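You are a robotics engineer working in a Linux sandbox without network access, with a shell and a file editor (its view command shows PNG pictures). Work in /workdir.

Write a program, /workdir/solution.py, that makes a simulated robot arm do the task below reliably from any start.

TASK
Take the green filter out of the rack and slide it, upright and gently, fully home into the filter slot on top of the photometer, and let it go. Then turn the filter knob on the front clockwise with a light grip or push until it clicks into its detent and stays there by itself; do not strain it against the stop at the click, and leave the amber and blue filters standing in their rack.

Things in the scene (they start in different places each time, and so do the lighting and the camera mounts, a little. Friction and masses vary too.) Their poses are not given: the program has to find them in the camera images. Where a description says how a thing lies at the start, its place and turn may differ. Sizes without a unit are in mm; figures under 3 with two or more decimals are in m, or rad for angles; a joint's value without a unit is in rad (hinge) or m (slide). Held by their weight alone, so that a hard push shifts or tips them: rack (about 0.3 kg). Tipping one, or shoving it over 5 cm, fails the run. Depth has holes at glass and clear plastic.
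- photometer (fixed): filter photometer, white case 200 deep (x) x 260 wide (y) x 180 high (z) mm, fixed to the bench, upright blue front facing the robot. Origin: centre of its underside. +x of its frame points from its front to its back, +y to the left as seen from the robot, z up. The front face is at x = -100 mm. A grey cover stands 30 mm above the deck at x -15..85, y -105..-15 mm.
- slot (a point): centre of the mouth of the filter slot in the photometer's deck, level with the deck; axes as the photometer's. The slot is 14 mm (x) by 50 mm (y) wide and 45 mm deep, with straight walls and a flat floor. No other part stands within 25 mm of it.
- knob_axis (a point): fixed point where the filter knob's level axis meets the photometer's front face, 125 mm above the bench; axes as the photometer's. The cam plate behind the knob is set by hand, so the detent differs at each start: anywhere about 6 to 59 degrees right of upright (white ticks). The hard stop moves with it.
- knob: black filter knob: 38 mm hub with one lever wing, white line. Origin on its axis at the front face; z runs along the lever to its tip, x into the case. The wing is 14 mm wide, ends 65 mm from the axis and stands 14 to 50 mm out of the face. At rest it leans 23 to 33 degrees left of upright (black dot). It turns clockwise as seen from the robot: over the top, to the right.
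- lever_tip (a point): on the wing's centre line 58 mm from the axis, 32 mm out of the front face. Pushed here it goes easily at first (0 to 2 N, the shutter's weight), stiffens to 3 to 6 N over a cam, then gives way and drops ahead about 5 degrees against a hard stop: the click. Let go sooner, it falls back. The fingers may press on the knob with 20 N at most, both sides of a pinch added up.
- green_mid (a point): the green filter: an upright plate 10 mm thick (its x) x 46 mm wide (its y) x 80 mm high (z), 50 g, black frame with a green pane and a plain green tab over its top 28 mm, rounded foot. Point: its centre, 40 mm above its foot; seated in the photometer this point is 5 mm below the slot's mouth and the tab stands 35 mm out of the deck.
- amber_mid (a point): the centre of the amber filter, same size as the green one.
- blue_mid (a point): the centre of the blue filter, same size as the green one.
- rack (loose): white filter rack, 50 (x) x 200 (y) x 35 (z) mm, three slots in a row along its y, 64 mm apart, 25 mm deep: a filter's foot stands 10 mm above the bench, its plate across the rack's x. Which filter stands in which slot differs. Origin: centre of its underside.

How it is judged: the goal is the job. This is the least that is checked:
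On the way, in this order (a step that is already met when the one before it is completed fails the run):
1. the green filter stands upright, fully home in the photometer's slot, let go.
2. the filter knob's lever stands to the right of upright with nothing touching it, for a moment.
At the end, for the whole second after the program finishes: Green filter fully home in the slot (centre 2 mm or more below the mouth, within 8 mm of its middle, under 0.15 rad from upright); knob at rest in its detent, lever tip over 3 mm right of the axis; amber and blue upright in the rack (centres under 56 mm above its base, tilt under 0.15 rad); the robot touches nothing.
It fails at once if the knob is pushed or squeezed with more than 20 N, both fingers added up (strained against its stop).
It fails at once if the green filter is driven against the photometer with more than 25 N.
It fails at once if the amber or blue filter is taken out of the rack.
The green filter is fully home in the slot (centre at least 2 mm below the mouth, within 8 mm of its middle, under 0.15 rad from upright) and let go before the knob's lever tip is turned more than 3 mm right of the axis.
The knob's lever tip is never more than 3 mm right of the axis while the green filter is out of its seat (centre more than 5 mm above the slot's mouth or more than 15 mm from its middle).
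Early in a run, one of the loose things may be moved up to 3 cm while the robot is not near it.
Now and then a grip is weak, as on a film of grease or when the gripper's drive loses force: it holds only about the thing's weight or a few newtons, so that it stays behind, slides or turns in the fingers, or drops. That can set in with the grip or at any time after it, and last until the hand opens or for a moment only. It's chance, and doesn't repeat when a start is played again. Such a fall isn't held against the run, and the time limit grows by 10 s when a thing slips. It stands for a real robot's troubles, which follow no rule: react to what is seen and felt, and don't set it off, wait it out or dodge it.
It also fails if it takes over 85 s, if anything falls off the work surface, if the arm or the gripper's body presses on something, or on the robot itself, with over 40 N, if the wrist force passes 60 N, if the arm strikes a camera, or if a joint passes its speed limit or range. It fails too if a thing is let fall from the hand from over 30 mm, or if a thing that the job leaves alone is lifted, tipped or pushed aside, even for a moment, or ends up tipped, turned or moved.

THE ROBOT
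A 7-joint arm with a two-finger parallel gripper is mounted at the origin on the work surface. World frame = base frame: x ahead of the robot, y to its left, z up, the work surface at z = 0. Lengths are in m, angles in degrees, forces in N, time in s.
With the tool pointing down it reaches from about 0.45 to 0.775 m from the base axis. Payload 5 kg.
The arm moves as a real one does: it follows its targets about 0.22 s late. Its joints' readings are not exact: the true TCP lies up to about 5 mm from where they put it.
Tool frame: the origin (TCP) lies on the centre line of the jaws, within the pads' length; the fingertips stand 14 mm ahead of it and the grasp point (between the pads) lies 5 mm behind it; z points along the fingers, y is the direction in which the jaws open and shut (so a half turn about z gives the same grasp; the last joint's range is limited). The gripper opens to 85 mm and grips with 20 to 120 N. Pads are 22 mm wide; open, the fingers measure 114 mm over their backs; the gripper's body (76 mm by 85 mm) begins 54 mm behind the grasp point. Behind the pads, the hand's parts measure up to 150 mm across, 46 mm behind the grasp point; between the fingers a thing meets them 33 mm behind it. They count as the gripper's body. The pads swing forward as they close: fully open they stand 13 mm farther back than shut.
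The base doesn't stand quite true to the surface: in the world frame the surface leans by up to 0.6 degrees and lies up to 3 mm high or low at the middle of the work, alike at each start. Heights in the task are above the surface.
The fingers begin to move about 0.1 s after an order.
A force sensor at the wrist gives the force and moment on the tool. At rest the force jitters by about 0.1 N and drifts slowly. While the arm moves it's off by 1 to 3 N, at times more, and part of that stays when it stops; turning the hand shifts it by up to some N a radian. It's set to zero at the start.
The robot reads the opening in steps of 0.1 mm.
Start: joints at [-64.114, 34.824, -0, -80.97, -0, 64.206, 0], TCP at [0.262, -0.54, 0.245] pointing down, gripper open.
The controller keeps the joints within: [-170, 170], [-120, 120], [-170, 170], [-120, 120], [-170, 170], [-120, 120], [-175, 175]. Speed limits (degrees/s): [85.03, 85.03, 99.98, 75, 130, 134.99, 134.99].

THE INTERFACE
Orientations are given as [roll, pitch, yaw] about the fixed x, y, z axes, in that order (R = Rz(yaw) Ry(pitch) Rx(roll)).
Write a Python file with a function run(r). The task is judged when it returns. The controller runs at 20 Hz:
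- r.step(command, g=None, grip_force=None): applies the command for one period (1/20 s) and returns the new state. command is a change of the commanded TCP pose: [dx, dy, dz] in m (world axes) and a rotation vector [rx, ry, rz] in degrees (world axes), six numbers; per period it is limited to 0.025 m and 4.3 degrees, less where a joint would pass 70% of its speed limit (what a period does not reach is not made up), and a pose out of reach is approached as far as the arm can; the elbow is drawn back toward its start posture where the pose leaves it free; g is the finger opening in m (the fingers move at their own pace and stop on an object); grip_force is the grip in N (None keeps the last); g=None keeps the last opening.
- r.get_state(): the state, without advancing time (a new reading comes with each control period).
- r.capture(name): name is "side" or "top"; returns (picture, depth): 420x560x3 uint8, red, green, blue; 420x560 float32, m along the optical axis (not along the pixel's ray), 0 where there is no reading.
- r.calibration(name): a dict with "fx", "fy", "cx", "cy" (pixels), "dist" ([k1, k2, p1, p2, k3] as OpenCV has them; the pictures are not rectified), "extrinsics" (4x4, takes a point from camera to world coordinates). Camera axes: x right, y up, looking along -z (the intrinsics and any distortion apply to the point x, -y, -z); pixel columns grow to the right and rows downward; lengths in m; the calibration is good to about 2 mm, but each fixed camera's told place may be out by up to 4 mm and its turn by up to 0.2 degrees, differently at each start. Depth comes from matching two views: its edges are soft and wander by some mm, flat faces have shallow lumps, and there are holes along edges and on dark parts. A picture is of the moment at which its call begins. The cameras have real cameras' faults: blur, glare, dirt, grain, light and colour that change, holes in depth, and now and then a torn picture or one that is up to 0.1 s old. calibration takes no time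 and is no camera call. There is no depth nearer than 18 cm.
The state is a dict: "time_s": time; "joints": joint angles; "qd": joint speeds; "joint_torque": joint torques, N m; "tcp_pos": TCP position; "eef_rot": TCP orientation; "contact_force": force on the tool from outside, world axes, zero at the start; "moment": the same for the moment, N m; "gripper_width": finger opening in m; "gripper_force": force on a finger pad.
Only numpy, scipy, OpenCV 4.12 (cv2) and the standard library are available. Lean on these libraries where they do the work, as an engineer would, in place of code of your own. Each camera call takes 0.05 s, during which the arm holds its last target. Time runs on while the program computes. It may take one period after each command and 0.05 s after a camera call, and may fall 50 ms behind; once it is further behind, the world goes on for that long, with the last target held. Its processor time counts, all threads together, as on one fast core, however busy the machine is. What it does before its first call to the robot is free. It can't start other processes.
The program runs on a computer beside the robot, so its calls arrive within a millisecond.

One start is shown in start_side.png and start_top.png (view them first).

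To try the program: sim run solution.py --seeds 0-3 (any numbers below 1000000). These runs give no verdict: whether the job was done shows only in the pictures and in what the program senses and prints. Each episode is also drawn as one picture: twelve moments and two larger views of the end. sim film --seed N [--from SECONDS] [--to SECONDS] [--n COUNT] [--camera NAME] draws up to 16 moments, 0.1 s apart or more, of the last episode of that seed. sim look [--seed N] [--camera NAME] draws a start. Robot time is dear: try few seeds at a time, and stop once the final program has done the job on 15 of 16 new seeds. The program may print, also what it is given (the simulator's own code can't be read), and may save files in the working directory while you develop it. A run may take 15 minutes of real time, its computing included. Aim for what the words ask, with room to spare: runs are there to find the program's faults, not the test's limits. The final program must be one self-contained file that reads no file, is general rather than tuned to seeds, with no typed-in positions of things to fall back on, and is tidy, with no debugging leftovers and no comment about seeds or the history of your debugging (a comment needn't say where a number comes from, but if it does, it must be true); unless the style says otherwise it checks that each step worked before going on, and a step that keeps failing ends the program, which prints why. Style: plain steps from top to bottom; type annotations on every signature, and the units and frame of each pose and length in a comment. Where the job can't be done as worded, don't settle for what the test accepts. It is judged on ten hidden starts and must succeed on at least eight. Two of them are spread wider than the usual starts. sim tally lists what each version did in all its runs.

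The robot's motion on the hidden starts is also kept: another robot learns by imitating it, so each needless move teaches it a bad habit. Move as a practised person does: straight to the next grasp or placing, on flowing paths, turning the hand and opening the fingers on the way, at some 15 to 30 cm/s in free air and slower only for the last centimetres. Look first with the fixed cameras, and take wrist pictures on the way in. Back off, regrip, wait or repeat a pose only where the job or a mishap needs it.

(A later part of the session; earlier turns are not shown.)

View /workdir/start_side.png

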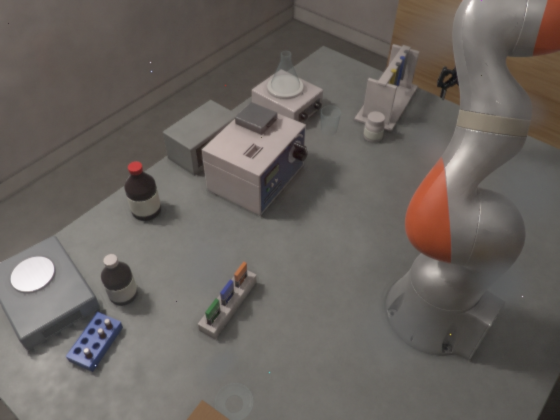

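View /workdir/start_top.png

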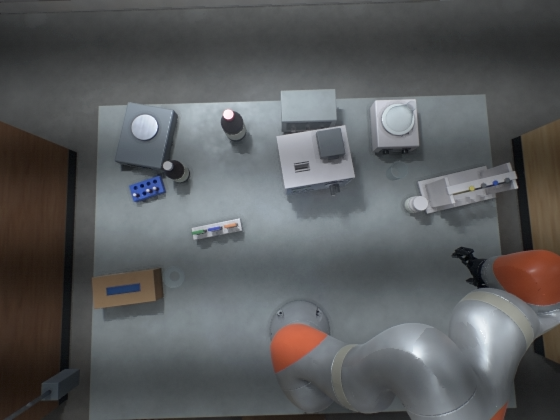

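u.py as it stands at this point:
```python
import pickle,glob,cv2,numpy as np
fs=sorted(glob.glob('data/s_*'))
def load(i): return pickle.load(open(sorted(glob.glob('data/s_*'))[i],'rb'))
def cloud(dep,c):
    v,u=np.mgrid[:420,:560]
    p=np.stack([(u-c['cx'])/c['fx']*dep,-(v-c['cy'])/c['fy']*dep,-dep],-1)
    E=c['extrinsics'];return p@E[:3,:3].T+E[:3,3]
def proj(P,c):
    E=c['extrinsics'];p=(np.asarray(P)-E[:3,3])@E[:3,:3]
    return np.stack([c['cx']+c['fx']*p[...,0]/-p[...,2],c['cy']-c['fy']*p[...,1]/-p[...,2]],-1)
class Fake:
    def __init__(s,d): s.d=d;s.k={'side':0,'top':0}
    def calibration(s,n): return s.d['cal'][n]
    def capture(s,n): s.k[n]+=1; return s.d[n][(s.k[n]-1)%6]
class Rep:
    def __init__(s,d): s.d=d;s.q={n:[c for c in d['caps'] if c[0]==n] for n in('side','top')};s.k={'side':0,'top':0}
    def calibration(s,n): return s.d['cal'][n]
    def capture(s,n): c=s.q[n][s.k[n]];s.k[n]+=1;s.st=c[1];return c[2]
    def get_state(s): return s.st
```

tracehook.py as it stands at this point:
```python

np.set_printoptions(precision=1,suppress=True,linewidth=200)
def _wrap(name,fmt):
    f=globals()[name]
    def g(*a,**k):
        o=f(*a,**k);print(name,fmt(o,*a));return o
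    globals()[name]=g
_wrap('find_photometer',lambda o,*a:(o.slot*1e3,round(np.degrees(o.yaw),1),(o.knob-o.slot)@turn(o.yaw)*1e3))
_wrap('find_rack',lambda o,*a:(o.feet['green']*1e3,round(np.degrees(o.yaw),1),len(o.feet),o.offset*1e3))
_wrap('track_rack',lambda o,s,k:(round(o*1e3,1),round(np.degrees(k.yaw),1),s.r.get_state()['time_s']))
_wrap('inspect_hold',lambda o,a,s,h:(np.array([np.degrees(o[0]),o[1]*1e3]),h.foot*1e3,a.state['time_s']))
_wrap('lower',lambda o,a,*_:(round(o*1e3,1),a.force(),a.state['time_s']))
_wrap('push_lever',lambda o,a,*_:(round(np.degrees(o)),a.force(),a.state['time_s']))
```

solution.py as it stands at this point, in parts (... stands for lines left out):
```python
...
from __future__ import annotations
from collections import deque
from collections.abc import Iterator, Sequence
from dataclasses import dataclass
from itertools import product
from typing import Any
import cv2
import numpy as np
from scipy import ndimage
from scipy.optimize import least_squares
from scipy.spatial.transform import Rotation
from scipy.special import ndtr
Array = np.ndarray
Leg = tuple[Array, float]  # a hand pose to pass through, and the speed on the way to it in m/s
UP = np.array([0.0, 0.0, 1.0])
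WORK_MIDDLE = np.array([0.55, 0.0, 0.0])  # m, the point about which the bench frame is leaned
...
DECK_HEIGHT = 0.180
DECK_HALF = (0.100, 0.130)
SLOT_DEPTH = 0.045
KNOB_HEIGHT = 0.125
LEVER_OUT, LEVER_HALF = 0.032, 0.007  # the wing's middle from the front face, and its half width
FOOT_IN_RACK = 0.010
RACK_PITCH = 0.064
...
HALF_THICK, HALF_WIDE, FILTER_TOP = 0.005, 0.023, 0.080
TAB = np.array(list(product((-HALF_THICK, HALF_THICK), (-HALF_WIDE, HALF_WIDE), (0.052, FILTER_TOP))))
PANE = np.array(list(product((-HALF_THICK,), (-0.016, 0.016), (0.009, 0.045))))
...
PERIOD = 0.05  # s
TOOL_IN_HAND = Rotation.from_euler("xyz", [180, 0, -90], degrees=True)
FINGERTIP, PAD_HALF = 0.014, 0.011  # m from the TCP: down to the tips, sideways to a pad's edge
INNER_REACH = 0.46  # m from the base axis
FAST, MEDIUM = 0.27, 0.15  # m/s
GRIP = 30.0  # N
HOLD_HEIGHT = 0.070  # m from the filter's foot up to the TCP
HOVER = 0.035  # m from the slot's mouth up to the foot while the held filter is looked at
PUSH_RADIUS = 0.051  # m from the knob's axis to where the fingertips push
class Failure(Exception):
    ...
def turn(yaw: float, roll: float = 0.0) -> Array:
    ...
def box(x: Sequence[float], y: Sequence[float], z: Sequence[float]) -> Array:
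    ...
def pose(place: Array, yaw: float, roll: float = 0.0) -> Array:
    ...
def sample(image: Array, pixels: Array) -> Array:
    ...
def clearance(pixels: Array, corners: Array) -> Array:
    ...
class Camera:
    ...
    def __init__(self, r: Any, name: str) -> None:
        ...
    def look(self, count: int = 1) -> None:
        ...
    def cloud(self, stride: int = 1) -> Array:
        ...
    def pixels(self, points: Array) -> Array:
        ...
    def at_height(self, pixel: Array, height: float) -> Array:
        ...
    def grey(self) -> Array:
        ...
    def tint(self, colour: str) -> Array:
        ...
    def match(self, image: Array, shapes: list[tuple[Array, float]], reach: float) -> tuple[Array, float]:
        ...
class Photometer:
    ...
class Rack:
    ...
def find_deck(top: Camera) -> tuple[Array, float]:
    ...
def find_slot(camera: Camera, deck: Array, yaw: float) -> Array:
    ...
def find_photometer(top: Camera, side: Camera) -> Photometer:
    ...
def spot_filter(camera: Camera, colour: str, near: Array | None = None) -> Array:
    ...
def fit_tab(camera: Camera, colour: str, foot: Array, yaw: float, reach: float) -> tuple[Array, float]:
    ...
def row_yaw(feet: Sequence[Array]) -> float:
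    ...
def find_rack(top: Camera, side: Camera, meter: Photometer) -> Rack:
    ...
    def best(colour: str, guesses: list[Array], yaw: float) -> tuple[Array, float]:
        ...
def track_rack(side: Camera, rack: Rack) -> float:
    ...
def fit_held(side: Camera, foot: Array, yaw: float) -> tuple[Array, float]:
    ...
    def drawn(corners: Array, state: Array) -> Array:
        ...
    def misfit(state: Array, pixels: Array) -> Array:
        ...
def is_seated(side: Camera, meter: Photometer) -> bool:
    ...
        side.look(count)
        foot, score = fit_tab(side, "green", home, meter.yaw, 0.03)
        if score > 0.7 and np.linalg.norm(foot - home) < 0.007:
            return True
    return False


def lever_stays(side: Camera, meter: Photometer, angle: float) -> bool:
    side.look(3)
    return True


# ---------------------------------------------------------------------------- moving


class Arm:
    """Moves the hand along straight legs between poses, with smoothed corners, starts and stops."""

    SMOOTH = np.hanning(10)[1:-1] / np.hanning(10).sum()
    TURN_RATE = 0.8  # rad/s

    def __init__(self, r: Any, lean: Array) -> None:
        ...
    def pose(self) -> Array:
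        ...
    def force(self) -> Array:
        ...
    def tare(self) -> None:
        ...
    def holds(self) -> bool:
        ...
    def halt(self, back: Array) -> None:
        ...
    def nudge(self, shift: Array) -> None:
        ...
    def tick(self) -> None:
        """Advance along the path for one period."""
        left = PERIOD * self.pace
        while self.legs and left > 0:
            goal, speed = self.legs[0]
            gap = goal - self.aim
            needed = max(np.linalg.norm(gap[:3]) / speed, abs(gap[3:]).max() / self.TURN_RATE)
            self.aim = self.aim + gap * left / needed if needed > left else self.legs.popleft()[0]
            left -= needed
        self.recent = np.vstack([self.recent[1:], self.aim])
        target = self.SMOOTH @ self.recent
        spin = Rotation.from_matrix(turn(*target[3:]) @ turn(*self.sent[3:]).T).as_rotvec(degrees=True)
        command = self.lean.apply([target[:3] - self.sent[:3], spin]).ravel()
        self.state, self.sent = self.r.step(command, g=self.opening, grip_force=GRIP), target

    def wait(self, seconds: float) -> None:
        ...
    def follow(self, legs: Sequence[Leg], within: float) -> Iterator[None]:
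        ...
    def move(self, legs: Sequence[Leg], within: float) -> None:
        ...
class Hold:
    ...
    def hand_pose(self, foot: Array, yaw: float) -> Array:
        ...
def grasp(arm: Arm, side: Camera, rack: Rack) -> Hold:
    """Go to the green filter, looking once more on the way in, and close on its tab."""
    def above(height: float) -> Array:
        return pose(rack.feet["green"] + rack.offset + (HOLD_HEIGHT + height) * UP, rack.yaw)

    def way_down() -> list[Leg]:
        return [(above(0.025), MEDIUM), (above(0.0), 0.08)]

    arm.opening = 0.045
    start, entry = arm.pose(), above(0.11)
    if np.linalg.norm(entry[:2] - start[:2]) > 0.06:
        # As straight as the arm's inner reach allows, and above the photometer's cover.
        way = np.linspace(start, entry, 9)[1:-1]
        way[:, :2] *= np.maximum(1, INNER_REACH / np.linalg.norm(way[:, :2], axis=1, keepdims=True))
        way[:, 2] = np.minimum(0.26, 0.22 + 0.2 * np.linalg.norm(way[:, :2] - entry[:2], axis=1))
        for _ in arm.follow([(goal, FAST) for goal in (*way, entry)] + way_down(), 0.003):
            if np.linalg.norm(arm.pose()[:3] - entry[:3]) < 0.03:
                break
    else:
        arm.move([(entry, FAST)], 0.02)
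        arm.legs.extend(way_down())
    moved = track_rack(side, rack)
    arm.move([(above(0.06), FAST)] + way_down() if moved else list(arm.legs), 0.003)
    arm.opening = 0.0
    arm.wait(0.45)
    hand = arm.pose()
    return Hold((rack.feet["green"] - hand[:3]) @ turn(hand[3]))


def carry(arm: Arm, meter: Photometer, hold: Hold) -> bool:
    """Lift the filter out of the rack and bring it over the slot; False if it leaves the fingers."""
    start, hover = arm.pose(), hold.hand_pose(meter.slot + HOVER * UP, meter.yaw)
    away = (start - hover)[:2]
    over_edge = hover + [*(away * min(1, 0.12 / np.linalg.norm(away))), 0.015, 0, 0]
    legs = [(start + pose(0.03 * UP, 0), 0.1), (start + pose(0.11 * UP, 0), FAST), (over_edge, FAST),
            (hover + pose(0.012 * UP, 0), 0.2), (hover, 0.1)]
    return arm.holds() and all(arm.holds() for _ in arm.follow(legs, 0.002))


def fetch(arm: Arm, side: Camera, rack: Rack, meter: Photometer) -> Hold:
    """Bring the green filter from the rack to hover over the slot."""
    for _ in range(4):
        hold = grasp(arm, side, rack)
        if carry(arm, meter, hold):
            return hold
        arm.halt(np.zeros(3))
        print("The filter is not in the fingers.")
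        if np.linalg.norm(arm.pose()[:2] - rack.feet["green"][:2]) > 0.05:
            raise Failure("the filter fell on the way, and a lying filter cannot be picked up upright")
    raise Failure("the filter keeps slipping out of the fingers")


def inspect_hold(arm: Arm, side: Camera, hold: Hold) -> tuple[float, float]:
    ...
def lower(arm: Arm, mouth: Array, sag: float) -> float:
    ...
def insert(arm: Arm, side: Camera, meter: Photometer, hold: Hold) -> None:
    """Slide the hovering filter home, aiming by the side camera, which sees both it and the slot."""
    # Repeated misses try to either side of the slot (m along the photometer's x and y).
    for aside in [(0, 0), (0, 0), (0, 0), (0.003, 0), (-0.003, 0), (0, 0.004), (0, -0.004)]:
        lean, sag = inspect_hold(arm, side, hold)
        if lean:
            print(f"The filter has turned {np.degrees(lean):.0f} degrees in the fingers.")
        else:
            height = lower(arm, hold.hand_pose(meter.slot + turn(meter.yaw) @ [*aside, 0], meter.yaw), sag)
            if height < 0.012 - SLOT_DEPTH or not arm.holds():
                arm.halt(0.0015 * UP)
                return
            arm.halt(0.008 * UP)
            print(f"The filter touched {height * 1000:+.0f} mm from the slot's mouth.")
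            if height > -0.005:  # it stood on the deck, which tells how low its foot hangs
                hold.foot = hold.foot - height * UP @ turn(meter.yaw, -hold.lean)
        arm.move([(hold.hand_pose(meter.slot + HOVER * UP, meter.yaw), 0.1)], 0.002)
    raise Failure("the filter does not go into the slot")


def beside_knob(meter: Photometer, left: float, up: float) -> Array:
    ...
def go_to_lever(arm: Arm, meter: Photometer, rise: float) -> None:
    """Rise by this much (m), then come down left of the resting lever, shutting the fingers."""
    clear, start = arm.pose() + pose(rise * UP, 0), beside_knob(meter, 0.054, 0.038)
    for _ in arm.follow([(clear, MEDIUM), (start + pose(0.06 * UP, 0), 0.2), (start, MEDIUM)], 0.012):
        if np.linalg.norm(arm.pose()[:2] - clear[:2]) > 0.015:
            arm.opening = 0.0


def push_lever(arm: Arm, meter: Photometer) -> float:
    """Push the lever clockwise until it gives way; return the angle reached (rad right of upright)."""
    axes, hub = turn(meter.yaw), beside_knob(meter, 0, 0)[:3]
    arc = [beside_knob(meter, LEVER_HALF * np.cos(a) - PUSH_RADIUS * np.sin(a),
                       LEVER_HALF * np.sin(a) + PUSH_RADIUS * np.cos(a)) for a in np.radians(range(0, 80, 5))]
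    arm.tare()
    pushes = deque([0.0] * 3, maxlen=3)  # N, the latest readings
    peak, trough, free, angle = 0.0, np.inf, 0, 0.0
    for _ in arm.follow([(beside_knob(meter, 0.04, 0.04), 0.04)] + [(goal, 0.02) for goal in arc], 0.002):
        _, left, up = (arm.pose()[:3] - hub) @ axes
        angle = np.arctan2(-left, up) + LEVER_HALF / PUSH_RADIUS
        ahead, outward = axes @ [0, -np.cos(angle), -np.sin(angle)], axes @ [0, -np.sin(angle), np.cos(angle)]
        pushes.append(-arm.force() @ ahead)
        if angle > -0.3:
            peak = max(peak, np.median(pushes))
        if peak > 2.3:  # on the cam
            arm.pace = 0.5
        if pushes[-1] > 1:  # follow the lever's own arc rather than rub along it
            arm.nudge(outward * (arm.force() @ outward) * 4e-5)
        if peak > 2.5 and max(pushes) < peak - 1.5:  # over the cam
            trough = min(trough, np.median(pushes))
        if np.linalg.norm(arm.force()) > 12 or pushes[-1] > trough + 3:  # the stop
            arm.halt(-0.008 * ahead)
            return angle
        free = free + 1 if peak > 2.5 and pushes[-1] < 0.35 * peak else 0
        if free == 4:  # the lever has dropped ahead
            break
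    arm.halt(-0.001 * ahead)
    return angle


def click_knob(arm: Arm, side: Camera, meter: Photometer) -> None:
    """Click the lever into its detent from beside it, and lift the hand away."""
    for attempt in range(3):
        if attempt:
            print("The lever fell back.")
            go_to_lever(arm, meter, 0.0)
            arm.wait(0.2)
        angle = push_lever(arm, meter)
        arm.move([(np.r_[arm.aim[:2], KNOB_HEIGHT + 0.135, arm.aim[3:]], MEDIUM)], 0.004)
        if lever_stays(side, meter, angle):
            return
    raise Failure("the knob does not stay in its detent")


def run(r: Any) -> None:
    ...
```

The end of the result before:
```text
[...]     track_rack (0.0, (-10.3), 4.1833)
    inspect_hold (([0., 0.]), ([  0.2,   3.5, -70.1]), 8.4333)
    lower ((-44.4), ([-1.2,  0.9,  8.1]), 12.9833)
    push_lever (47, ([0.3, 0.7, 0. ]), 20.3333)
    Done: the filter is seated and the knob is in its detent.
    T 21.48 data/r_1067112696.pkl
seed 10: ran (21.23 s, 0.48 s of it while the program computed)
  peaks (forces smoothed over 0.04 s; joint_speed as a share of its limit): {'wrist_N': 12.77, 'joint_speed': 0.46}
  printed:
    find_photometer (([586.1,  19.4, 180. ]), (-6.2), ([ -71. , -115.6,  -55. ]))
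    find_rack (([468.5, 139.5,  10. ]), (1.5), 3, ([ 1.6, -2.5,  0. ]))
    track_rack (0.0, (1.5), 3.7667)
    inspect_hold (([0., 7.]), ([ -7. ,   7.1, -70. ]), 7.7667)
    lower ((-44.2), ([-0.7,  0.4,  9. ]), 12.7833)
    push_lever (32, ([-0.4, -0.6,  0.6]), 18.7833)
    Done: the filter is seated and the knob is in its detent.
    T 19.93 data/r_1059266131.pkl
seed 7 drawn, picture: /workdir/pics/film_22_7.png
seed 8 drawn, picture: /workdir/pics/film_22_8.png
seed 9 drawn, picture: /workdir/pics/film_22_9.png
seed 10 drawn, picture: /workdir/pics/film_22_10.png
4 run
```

```bash
cd /workdir; cat > v.py <<'E'
from u import *
from solution import *
np.set_printoptions(precision=1,suppress=True,linewidth=200)
rows=[]
for k,ang in (('1052552780',34),('1060887268',49),('1067112696',47),('1059266131',32)):
    d=pickle.load(open(f'data/r_{k}.pkl','rb'));r=Rep(d)
    top,side=Camera(r,'top'),Camera(r,'side');m=find_photometer(top,side);row=[]
    for j in(0,1):
        if j: r.k['side']=len(r.q['side'])-3;side.look(3)
        u0=side.pixels(m.knob).astype(int)-[20,34]
        im=cv2.resize(side.rgb[u0[1]:u0[1]+56,u0[0]:u0[0]+56,::-1].copy(),None,fx=7,fy=7,interpolation=cv2.INTER_CUBIC);im=(255*(im/255)**.6).astype(np.uint8)
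        raw=im.copy()
        for a,col in((-28,(0,0,255)),(ang+3,(0,255,0))):
            P=box((-.05,-.014),(-.007,.007),(0,.065))@turn(m.yaw,np.radians(a)).T+m.knob
            cv2.polylines(im,[cv2.convexHull(np.int32((side.pixels(P)-u0+.5)*7))],True,col,1)
        row+=[raw,im]
        x,y,z=((side.cloud().reshape(-1,3)-m.knob)@turn(m.yaw)).T
        on=(abs(x+.032)<.02)&(np.hypot(y,z)>.03)&(np.hypot(y,z)<.065)&(z>0)
        print(k,j,on.sum(),np.percentile(np.degrees(np.arctan2(-y,z))[on],[20,50,80]) if on.any() else 0)
    rows.append(np.hstack(row))
cv2.imwrite('data/o.png',np.vstack(rows))
E
python3 v.py
```

View /workdir/data/o.png

```text
1052552780 0 81 [-29.5 -25.7 -20.2]
1052552780 1 110 [22.2 28.6 42. ]
1060887268 0 82 [-39.5 -31.2 -21.1]
1060887268 1 103 [43.8 50.1 61.1]
1067112696 0 56 [-26.5 -22.7 -17.7]
1067112696 1 130 [40.2 45.1 55.3]
1059266131 0 83 [-29.2 -24.5 -17.6]
1059266131 1 106 [22.4 28.3 34.8]
```

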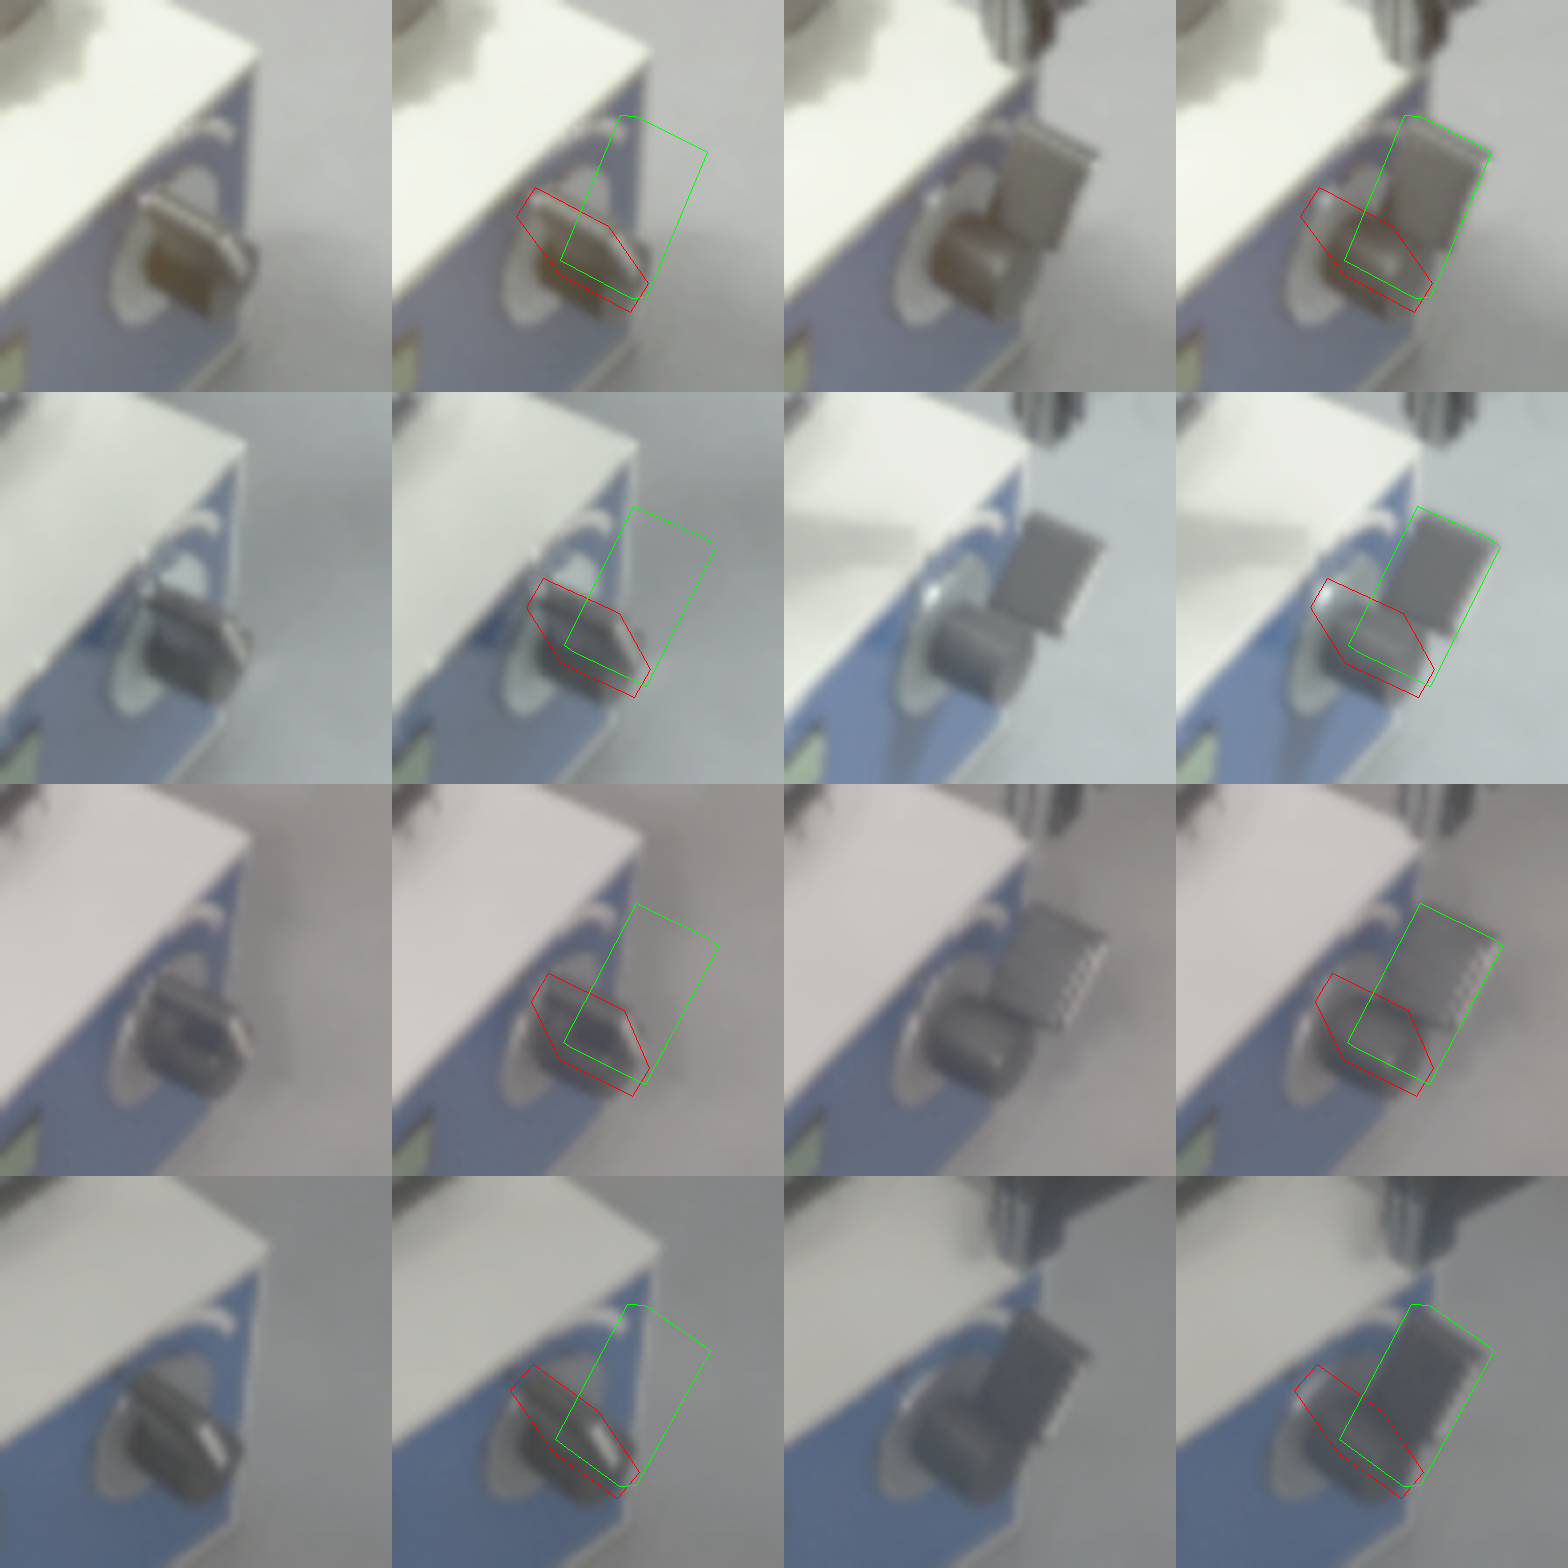

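```bash
cd /workdir; python3 - <<'E'
s=open('solution.py').read()
def rep(a,b):
    global s
    assert s.count(a)==1,a
    s=s.replace(a,b)
rep('''def lever_stays(side: Camera, meter: Photometer, angle: float) -> bool:
    side.look(3)
    return True
''','''def lever_stays(side: Camera, meter: Photometer) -> bool:
    """Whether the untouched lever stands in its detent rather than at rest."""
    side.look(3)
    x, y, z = ((side.cloud().reshape(-1, 3) - meter.knob) @ turn(meter.yaw)).T  # m from the axis
    on_wing = (abs(x + LEVER_OUT) < 0.02) & (abs(np.hypot(y, z) - 0.048) < 0.018) & (z > 0)
    if on_wing.sum() < 8:
        raise Failure("the lever is not in sight, so its click is not confirmed")
    # The camera sees the wing's left face; the limit lies between rest and the nearest detent.
    return bool(np.median(np.arctan2(-y, z)[on_wing]) > np.radians(-12))
''')
rep('''        target = self.SMOOTH @ self.recent
''','''        change = self.SMOOTH @ self.recent - self.sent
        target = self.sent + change * self.MAX_STEP / max(self.MAX_STEP, np.linalg.norm(change[:3]))
''')
rep("    TURN_RATE = 0.8  # rad/s\n","    TURN_RATE = 0.8  # rad/s\n    MAX_STEP = 0.02  # m per period\n")
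rep("start, entry = arm.pose(), above(0.11)","start, entry = arm.aim, above(0.13)")
rep("if np.linalg.norm(arm.pose()[:3] - entry[:3]) < 0.03:","if arm.pose()[2] < entry[2] - 0.005:")
rep("min(1, 0.12 / np.linalg.norm(away))","min(1, 0.15 / np.linalg.norm(away))")
rep('''        arm.halt(np.zeros(3))
        print("The filter is not in the fingers.")
        if np.linalg.norm(arm.pose()[:2] - rack.feet["green"][:2]) > 0.05:
            raise Failure("the filter fell on the way, and a lying filter cannot be picked up upright")
''','''        arm.legs.clear()
        print("The filter is not in the fingers.")
        if np.linalg.norm(arm.pose()[:2] - rack.feet["green"][:2]) > 0.05:
            arm.wait(0.6)
            raise Failure("the filter fell on the way, and this program cannot pick up a lying filter")
''')
rep('''        lean, sag = inspect_hold(arm, side, hold)
''','''        lean, sag = inspect_hold(arm, side, hold)
        if not arm.holds():
            return
        if abs(hold.lean) > 0.6:
            raise Failure("the filter has turned too far in the fingers")
''')
rep('''    """Slide the hovering filter home, aiming by the side camera, which sees both it and the slot."""
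''','''    """Slide the hovering filter home, aiming by the side camera, which sees both it and the slot.

    Also returns if the filter leaves the fingers, since it may then have slid home by itself.
    """
''')
rep('''def push_lever(arm: Arm, meter: Photometer) -> float:
    """Push the lever clockwise until it gives way; return the angle reached (rad right of upright)."""''',
'''def push_lever(arm: Arm, meter: Photometer) -> None:
    """Push the lever clockwise over its cam, and stop as soon as it has given way."""''')
rep("    peak, trough, free, angle = 0.0, np.inf, 0, 0.0\n","    peak, free = 0.0, 0  # N; periods since the lever gave way\n")
rep("LEVER_HALF / PUSH_RADIUS\n","LEVER_HALF / PUSH_RADIUS  # rad right of upright\n")
rep('''        if peak > 2.5 and max(pushes) < peak - 1.5:  # over the cam
            trough = min(trough, np.median(pushes))
        if np.linalg.norm(arm.force()) > 12 or pushes[-1] > trough + 3:  # the stop
            arm.halt(-0.008 * ahead)
            return angle
''','''        if np.linalg.norm(arm.force()) > 12 or (angle > -0.15 and pushes[-1] > pushes[-2] + 3.5):  # the stop
            arm.halt(-0.008 * ahead)
            return
''')
rep('''            break
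    arm.halt(-0.001 * ahead)
    return angle
''','''            arm.halt(-0.001 * ahead)
            return
''')
rep("angle = push_lever(arm, meter)","push_lever(arm, meter)")
rep("lever_stays(side, meter, angle)","lever_stays(side, meter)")
rep('''        arm.move([(np.r_[arm.aim[:2], KNOB_HEIGHT + 0.135, arm.aim[3:]], MEDIUM)], 0.004)''','''        arm.move([(pose([*arm.aim[:2], KNOB_HEIGHT + 0.135], meter.yaw), MEDIUM)], 0.004)''')
open('solution.py','w').write(s)
t=open('tracehook.py').read()
t=t.replace("(round(np.degrees(o)),a.force(),a.state['time_s'])","(round(np.degrees(np.arctan2(*(((a.pose()-beside_knob(_[0],0,0))[:3]@turn(_[0].yaw))[1:]*[-1,1]))+.137)),a.force(),a.state['time_s'])")
open('tracehook.py','w').write(t)
E
cat > faults.py <<'E'

# injected: stale rack estimate (3 cm), filter let go just after lift-off, hold believed wrong by 15 mm, early let-go of the lever
_fr=find_rack
def find_rack(*a):
    k=_fr(*a);k.feet={c:f+[.018,-.024,0] for c,f in k.feet.items()};return k
_carry=carry;_n=[0,0]
def carry(arm,meter,hold):
    _n[0]+=1
    if _n[0]==1:
        arm.opening=.02;arm.wait(.2);t=arm.tick
        def tick():
            t()
            if arm.pose()[2]>.115: arm.opening=0.
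        arm.tick=tick;h=arm.holds;arm.holds=lambda:arm.opening>0 or arm.state['gripper_width']>.006
        o=_carry(arm,meter,hold);del arm.tick,arm.holds;return o
    hold.foot=hold.foot+[0,0,.014]
    return _carry(arm,meter,hold)
_pl=push_lever
def push_lever(arm,meter):
    _n[1]+=1
    if _n[1]==1: arm.move([(beside_knob(meter,.015,.048),.03)],.002);return
    _pl(arm,meter)
E
cat solution.py faults.py tracehook.py rec.py > dev.py; sim run dev.py --seeds 11-12 | sed 's/np.float64//g;s/array//g'
```

```text
seed 11: ran (15.46 s, 0.21 s of it while the program computed)
  peaks (forces smoothed over 0.04 s; joint_speed as a share of its limit): {'wrist_N': 20.06, 'joint_speed': 0.41}
  printed:
    find_photometer (([547.7, -76.5, 180. ]), (-5.8), ([ -70.5, -113.9,  -55. ]))
    find_rack (([500.9, 248.5,  10. ]), (-10.1), 3, ([-3.5,  1. ,  0. ]))
    track_rack (31.1, (-10.1), 4.1083)
    The filter is not in the fingers.
    track_rack (4.2, (-11.6), 6.9083)
    inspect_hold (([ 0., 22.]), ([-11.3,  18. , -56. ]), 11.8583)
    lower ((19.0), ([-1.1,  2. , 11. ]), 13.8083)
    The filter touched +19 mm from the slot's mouth.
    Stopped: the hand met something on its way.
    T 14.16 data/r_1263232031.pkl
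seed 12: ran (15.71 s, 0.36 s of it while the program computed)
  peaks (forces smoothed over 0.04 s; joint_speed as a share of its limit): {'wrist_N': 30.17, 'joint_speed': 0.42}
  printed:
    find_photometer (([ 546.9, -131.5,  180. ]), (3.6), ([ -70.5, -114. ,  -55. ]))
    find_rack (([592.8, 261.3,  10. ]), (-4.4), 3, ([-1.5,  1. ,  0. ]))
    track_rack (30.8, (-4.3), 4.2833)
    The filter is not in the fingers.
    track_rack (0.0, (-4.3), 7.0833)
    inspect_hold (([ 0. , 11.4]), ([ -3.9,  11. , -56.1]), 12.5833)
    lower ((14.1), ([-2.7,  2.8, 21.5]), 14.0583)
    The filter touched +14 mm from the slot's mouth.
    Stopped: the hand met something on its way.
    T 14.41 data/r_1260166262.pkl
seed 11 drawn, picture: /workdir/pics/film_24_11.png
seed 12 drawn, picture: /workdir/pics/film_24_12.png
2 run
```

```bash
cd /workdir; cat > v.py <<'E'
from u import *
np.set_printoptions(precision=2,suppress=True,linewidth=200)
rows=[]
for k in('1263232031','1260166262'):
    d=pickle.load(open(f'data/r_{k}.pkl','rb'));L=d['log'];print(k)
    for i,(c,g,s) in enumerate(L):
        if i>len(L)-16 or (k[3]=='3' and 4.9<s['time_s']<9.6 and i%2): print(round(s['time_s'],2),round(c[2]*1e3,2),s['tcp_pos']*1e3,s['contact_force'],round(s['gripper_width']*1e3,1),round(s['gripper_force'],1))
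    row=[]
    for n,st,(im,dep) in [c for c in d['caps'] if c[0]=='side'][3:6]:
        u,v=proj(st['tcp_pos']-[0,0,.06],d['cal'][n]).astype(int)
        row.append(cv2.resize(cv2.getRectSubPix(im[...,::-1].copy(),(91,91),(int(u),int(v))),None,fx=5,fy=5,interpolation=cv2.INTER_CUBIC))
    rows.append(np.hstack(row))
cv2.imwrite('data/o.png',np.vstack(rows))
E
python3 v.py
```

View /workdir/data/o.png

```text
1263232031
4.96 -2.22 [479.61 273.97  98.79] [ 0.11 -0.46 -0.51] 45.0 0.0
5.06 -0.64 [479.41 274.19  91.21] [-0.62 -0.43  0.07] 45.0 0.0
5.16 -0.03 [479.31 274.27  86.17] [-0.13  0.11 -0.36] 45.0 0.0
5.26 0.0 [479.28 274.3   83.54] [-0.15 -0.26  0.14] 45.0 0.0
5.36 0.0 [479.28 274.33  82.39] [-0.27 -0.09 -0.22] 39.1 0.0
5.46 0.0 [479.29 274.34  81.93] [-0.4  -0.12 -0.08] 24.2 0.0
5.56 0.0 [479.42 274.36  81.78] [5.87 0.86 0.42] 9.4 24.2
5.66 0.0 [479.3  274.34  81.68] [-0.2  -0.16  0.59] 9.4 33.7
5.76 0.0 [479.31 274.34  81.67] [-0.24 -0.35  0.97] 9.4 33.8
5.86 0.0 [479.3  274.34  81.64] [-0.12 -0.23  0.17] 19.8 0.0
5.96 0.59 [479.3  274.34  81.64] [-0.28 -0.19  0.22] 20.0 0.0
6.06 2.5 [479.28 274.33  81.92] [-0.17 -0.04 -0.06] 20.0 0.0
6.16 4.41 [479.25 274.3   83.63] [-0.18 -0.18 -0.36] 20.0 0.0
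6.26 6.0 [479.25 274.26  88.09] [-0.13 -0.11 -0.6 ] 20.0 0.0
6.36 9.25 [479.28 274.23  95.76] [-0.2  -0.49 -0.74] 20.0 0.0
6.46 12.48 [479.33 274.17 107.44] [-0.7  -0.48 -2.09] 20.0 0.0
6.56 12.56 [479.48 274.08 124.5 ] [-0.17  0.06 -0.86] 20.0 0.0
6.66 9.77 [479.84 273.35 146.06] [-0.64  1.01 -0.62] 20.0 0.0
6.76 7.08 [480.77 269.12 168.36] [-0.14  2.1   0.55] 6.7 0.0
6.86 6.1 [482.83 258.27 187.97] [-0.36  1.8   0.8 ] 0.0 0.0
7.01 3.13 [487.26 234.36 209.69] [-0.38 -0.13  0.98] 13.3 0.0
7.11 -3.68 [489.5  220.86 219.07] [-0.46 -1.3   1.25] 28.3 0.0
7.21 -9.3 [490.62 213.48 223.19] [ 0.03 -2.33  2.21] 43.2 0.0
7.31 -10.66 [489.68 216.29 218.2 ] [-0.2  -1.88  1.78] 45.0 0.0
7.41 -10.52 [487.26 226.57 204.94] [-0.54 -1.07  0.48] 45.0 0.0
7.51 -9.62 [484.11 240.19 187.14] [-0.85  0.57  0.26] 45.0 0.0
7.61 -8.24 [480.85 253.83 167.83] [-1.29  0.94 -0.46] 45.0 0.0
7.71 -6.84 [478.19 264.34 149.14] [-0.61  1.08  0.06] 45.0 0.0
7.81 -5.34 [476.58 270.36 132.3 ] [0.22 0.76 0.13] 45.0 0.0
7.91 -4.21 [475.79 273.1  117.94] [-0.76 -0.39 -0.48] 45.0 0.0
8.01 -3.34 [475.43 274.23 106.2 ] [-0.49  0.19 -0.23] 45.0 0.0
8.11 -1.75 [475.29 274.69  96.81] [ 0.08  0.11 -0.19] 45.0 0.0
8.21 -0.37 [475.18 274.86  89.68] [-0.13 -0.15 -0.38] 45.0 0.0
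8.31 0.0 [475.12 274.93  85.29] [ 0.21 -0.19 -0.33] 45.0 0.0
8.41 0.0 [475.11 274.97  83.14] [-0.36 -0.18 -0.09] 45.0 0.0
8.51 0.0 [475.12 274.99  82.23] [-0.24 -0.06 -0.3 ] 39.1 0.0
8.61 0.0 [475.13 275.    81.87] [-0.49 -0.09 -0.05] 24.2 0.0
8.71 0.0 [475.26 275.02  81.76] [3.65 0.73 0.42] 9.4 24.0
8.81 0.0 [475.14 275.    81.67] [-0.36  0.05  0.23] 9.4 33.7
8.91 0.59 [475.14 275.    81.66] [-0.5  -0.11  0.06] 9.4 33.7
9.01 2.5 [475.12 274.98  81.92] [-0.43 -0.21 -0.7 ] 9.4 33.7
9.11 4.41 [475.1  274.95  83.62] [-0.2  -0.48 -0.96] 9.8 14.8
9.21 6.0 [475.11 274.92  88.1 ] [ 0.59 -0.96 -0.35] 9.9 2.4
9.31 9.24 [475.12 274.89  95.75] [-0.17  0.42 -0.86] 9.2 36.3
9.41 12.48 [475.15 274.85 107.43] [-0.23  0.35 -1.62] 9.2 36.3
9.51 12.48 [475.31 274.75 124.47] [ 0.34  0.12 -1.91] 9.2 36.3
13.46 -0.6 [557.02 -97.11 258.61] [-0.14  0.21 -0.31] 9.2 36.4
13.51 -0.6 [557.02 -97.1  258.01] [-0.44 -0.06 -0.1 ] 9.2 36.4
13.56 -0.6 [557.02 -97.1  257.41] [-0.26 -0.13 -0.02] 9.2 36.4
13.61 -0.6 [557.02 -97.1  256.81] [-0.63 -0.04 -0.23] 9.2 36.4
13.66 -0.6 [557.02 -97.09 256.21] [-0.17 -0.35 -0.2 ] 9.2 36.4
13.71 -0.6 [557.02 -97.09 255.61] [-0.28 -0.22 -0.35] 9.2 36.4
13.76 -0.6 [557.02 -97.09 255.01] [-0.21 -0.08 -0.19] 9.2 36.4
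13.81 -0.6 [557.05 -97.07 254.47] [-1.04  1.89 10.79] 9.3 38.0
13.86 10.67 [557.22 -96.98 254.26] [-2.83  3.4  23.81] 9.3 39.8
13.91 -3.42 [557.23 -96.97 254.49] [-0.16 -1.12  3.77] 9.3 37.1
13.96 0.0 [557.04 -97.03 255.56] [ 0.02 -0.07 -0.44] 9.2 36.4
14.01 0.0 [556.96 -96.89 256.78] [-0.1   0.16  0.34] 9.2 36.4
14.06 0.0 [556.88 -96.72 257.62] [-0.41  0.17  0.21] 9.2 36.4
14.11 0.0 [556.8  -96.58 258.18] [-0.36  0.14  0.07] 9.2 36.4
14.16 0.0 [556.74 -96.49 258.54] [-0.31 -0.13 -0.04] 9.2 36.4
1260166262
13.71 -0.6 [ 550.48 -143.97  253.14] [-0.73 -0.13 -0.32] 9.4 32.6
13.76 -0.6 [ 550.5  -143.99  252.52] [-0.36  0.18 -0.44] 9.4 32.6
13.81 -0.6 [ 550.51 -144.01  251.9 ] [-0.31  0.35 -0.24] 9.4 32.6
13.86 -0.6 [ 550.52 -144.01  251.3 ] [-0.32  0.26 -0.02] 9.4 32.6
13.91 -0.6 [ 550.53 -144.01  250.69] [-0.61  0.12  0.12] 9.4 32.6
13.96 -0.6 [ 550.53 -144.01  250.09] [-0.3   0.21 -0.24] 9.4 32.6
14.01 -0.6 [ 550.54 -144.01  249.49] [-0.21  0.19  0.23] 9.4 32.6
14.06 -0.6 [ 550.65 -143.95  249.17] [-3.37  2.78 20.91] 9.4 35.7
14.11 10.9 [ 550.77 -143.93  249.03] [-5.82  4.24 34.86] 9.4 37.7
14.16 -3.38 [ 550.75 -143.92  249.27] [-3.27  1.17 10.28] 9.4 34.2
14.21 0.0 [ 550.57 -143.96  250.21] [ 0.12  0.02 -0.62] 9.4 32.6
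14.26 0.0 [ 550.43 -143.85  251.39] [-0.17  0.13 -0.29] 9.4 32.6
14.31 0.0 [ 550.29 -143.71  252.27] [-0.52  0.26 -0.19] 9.4 32.6
14.36 0.0 [ 550.18 -143.59  252.86] [-0.49  0.14 -0.38] 9.4 32.6
14.41 0.0 [ 550.09 -143.51  253.24] [-0.2   0.28 -0.27] 9.4 32.6
```

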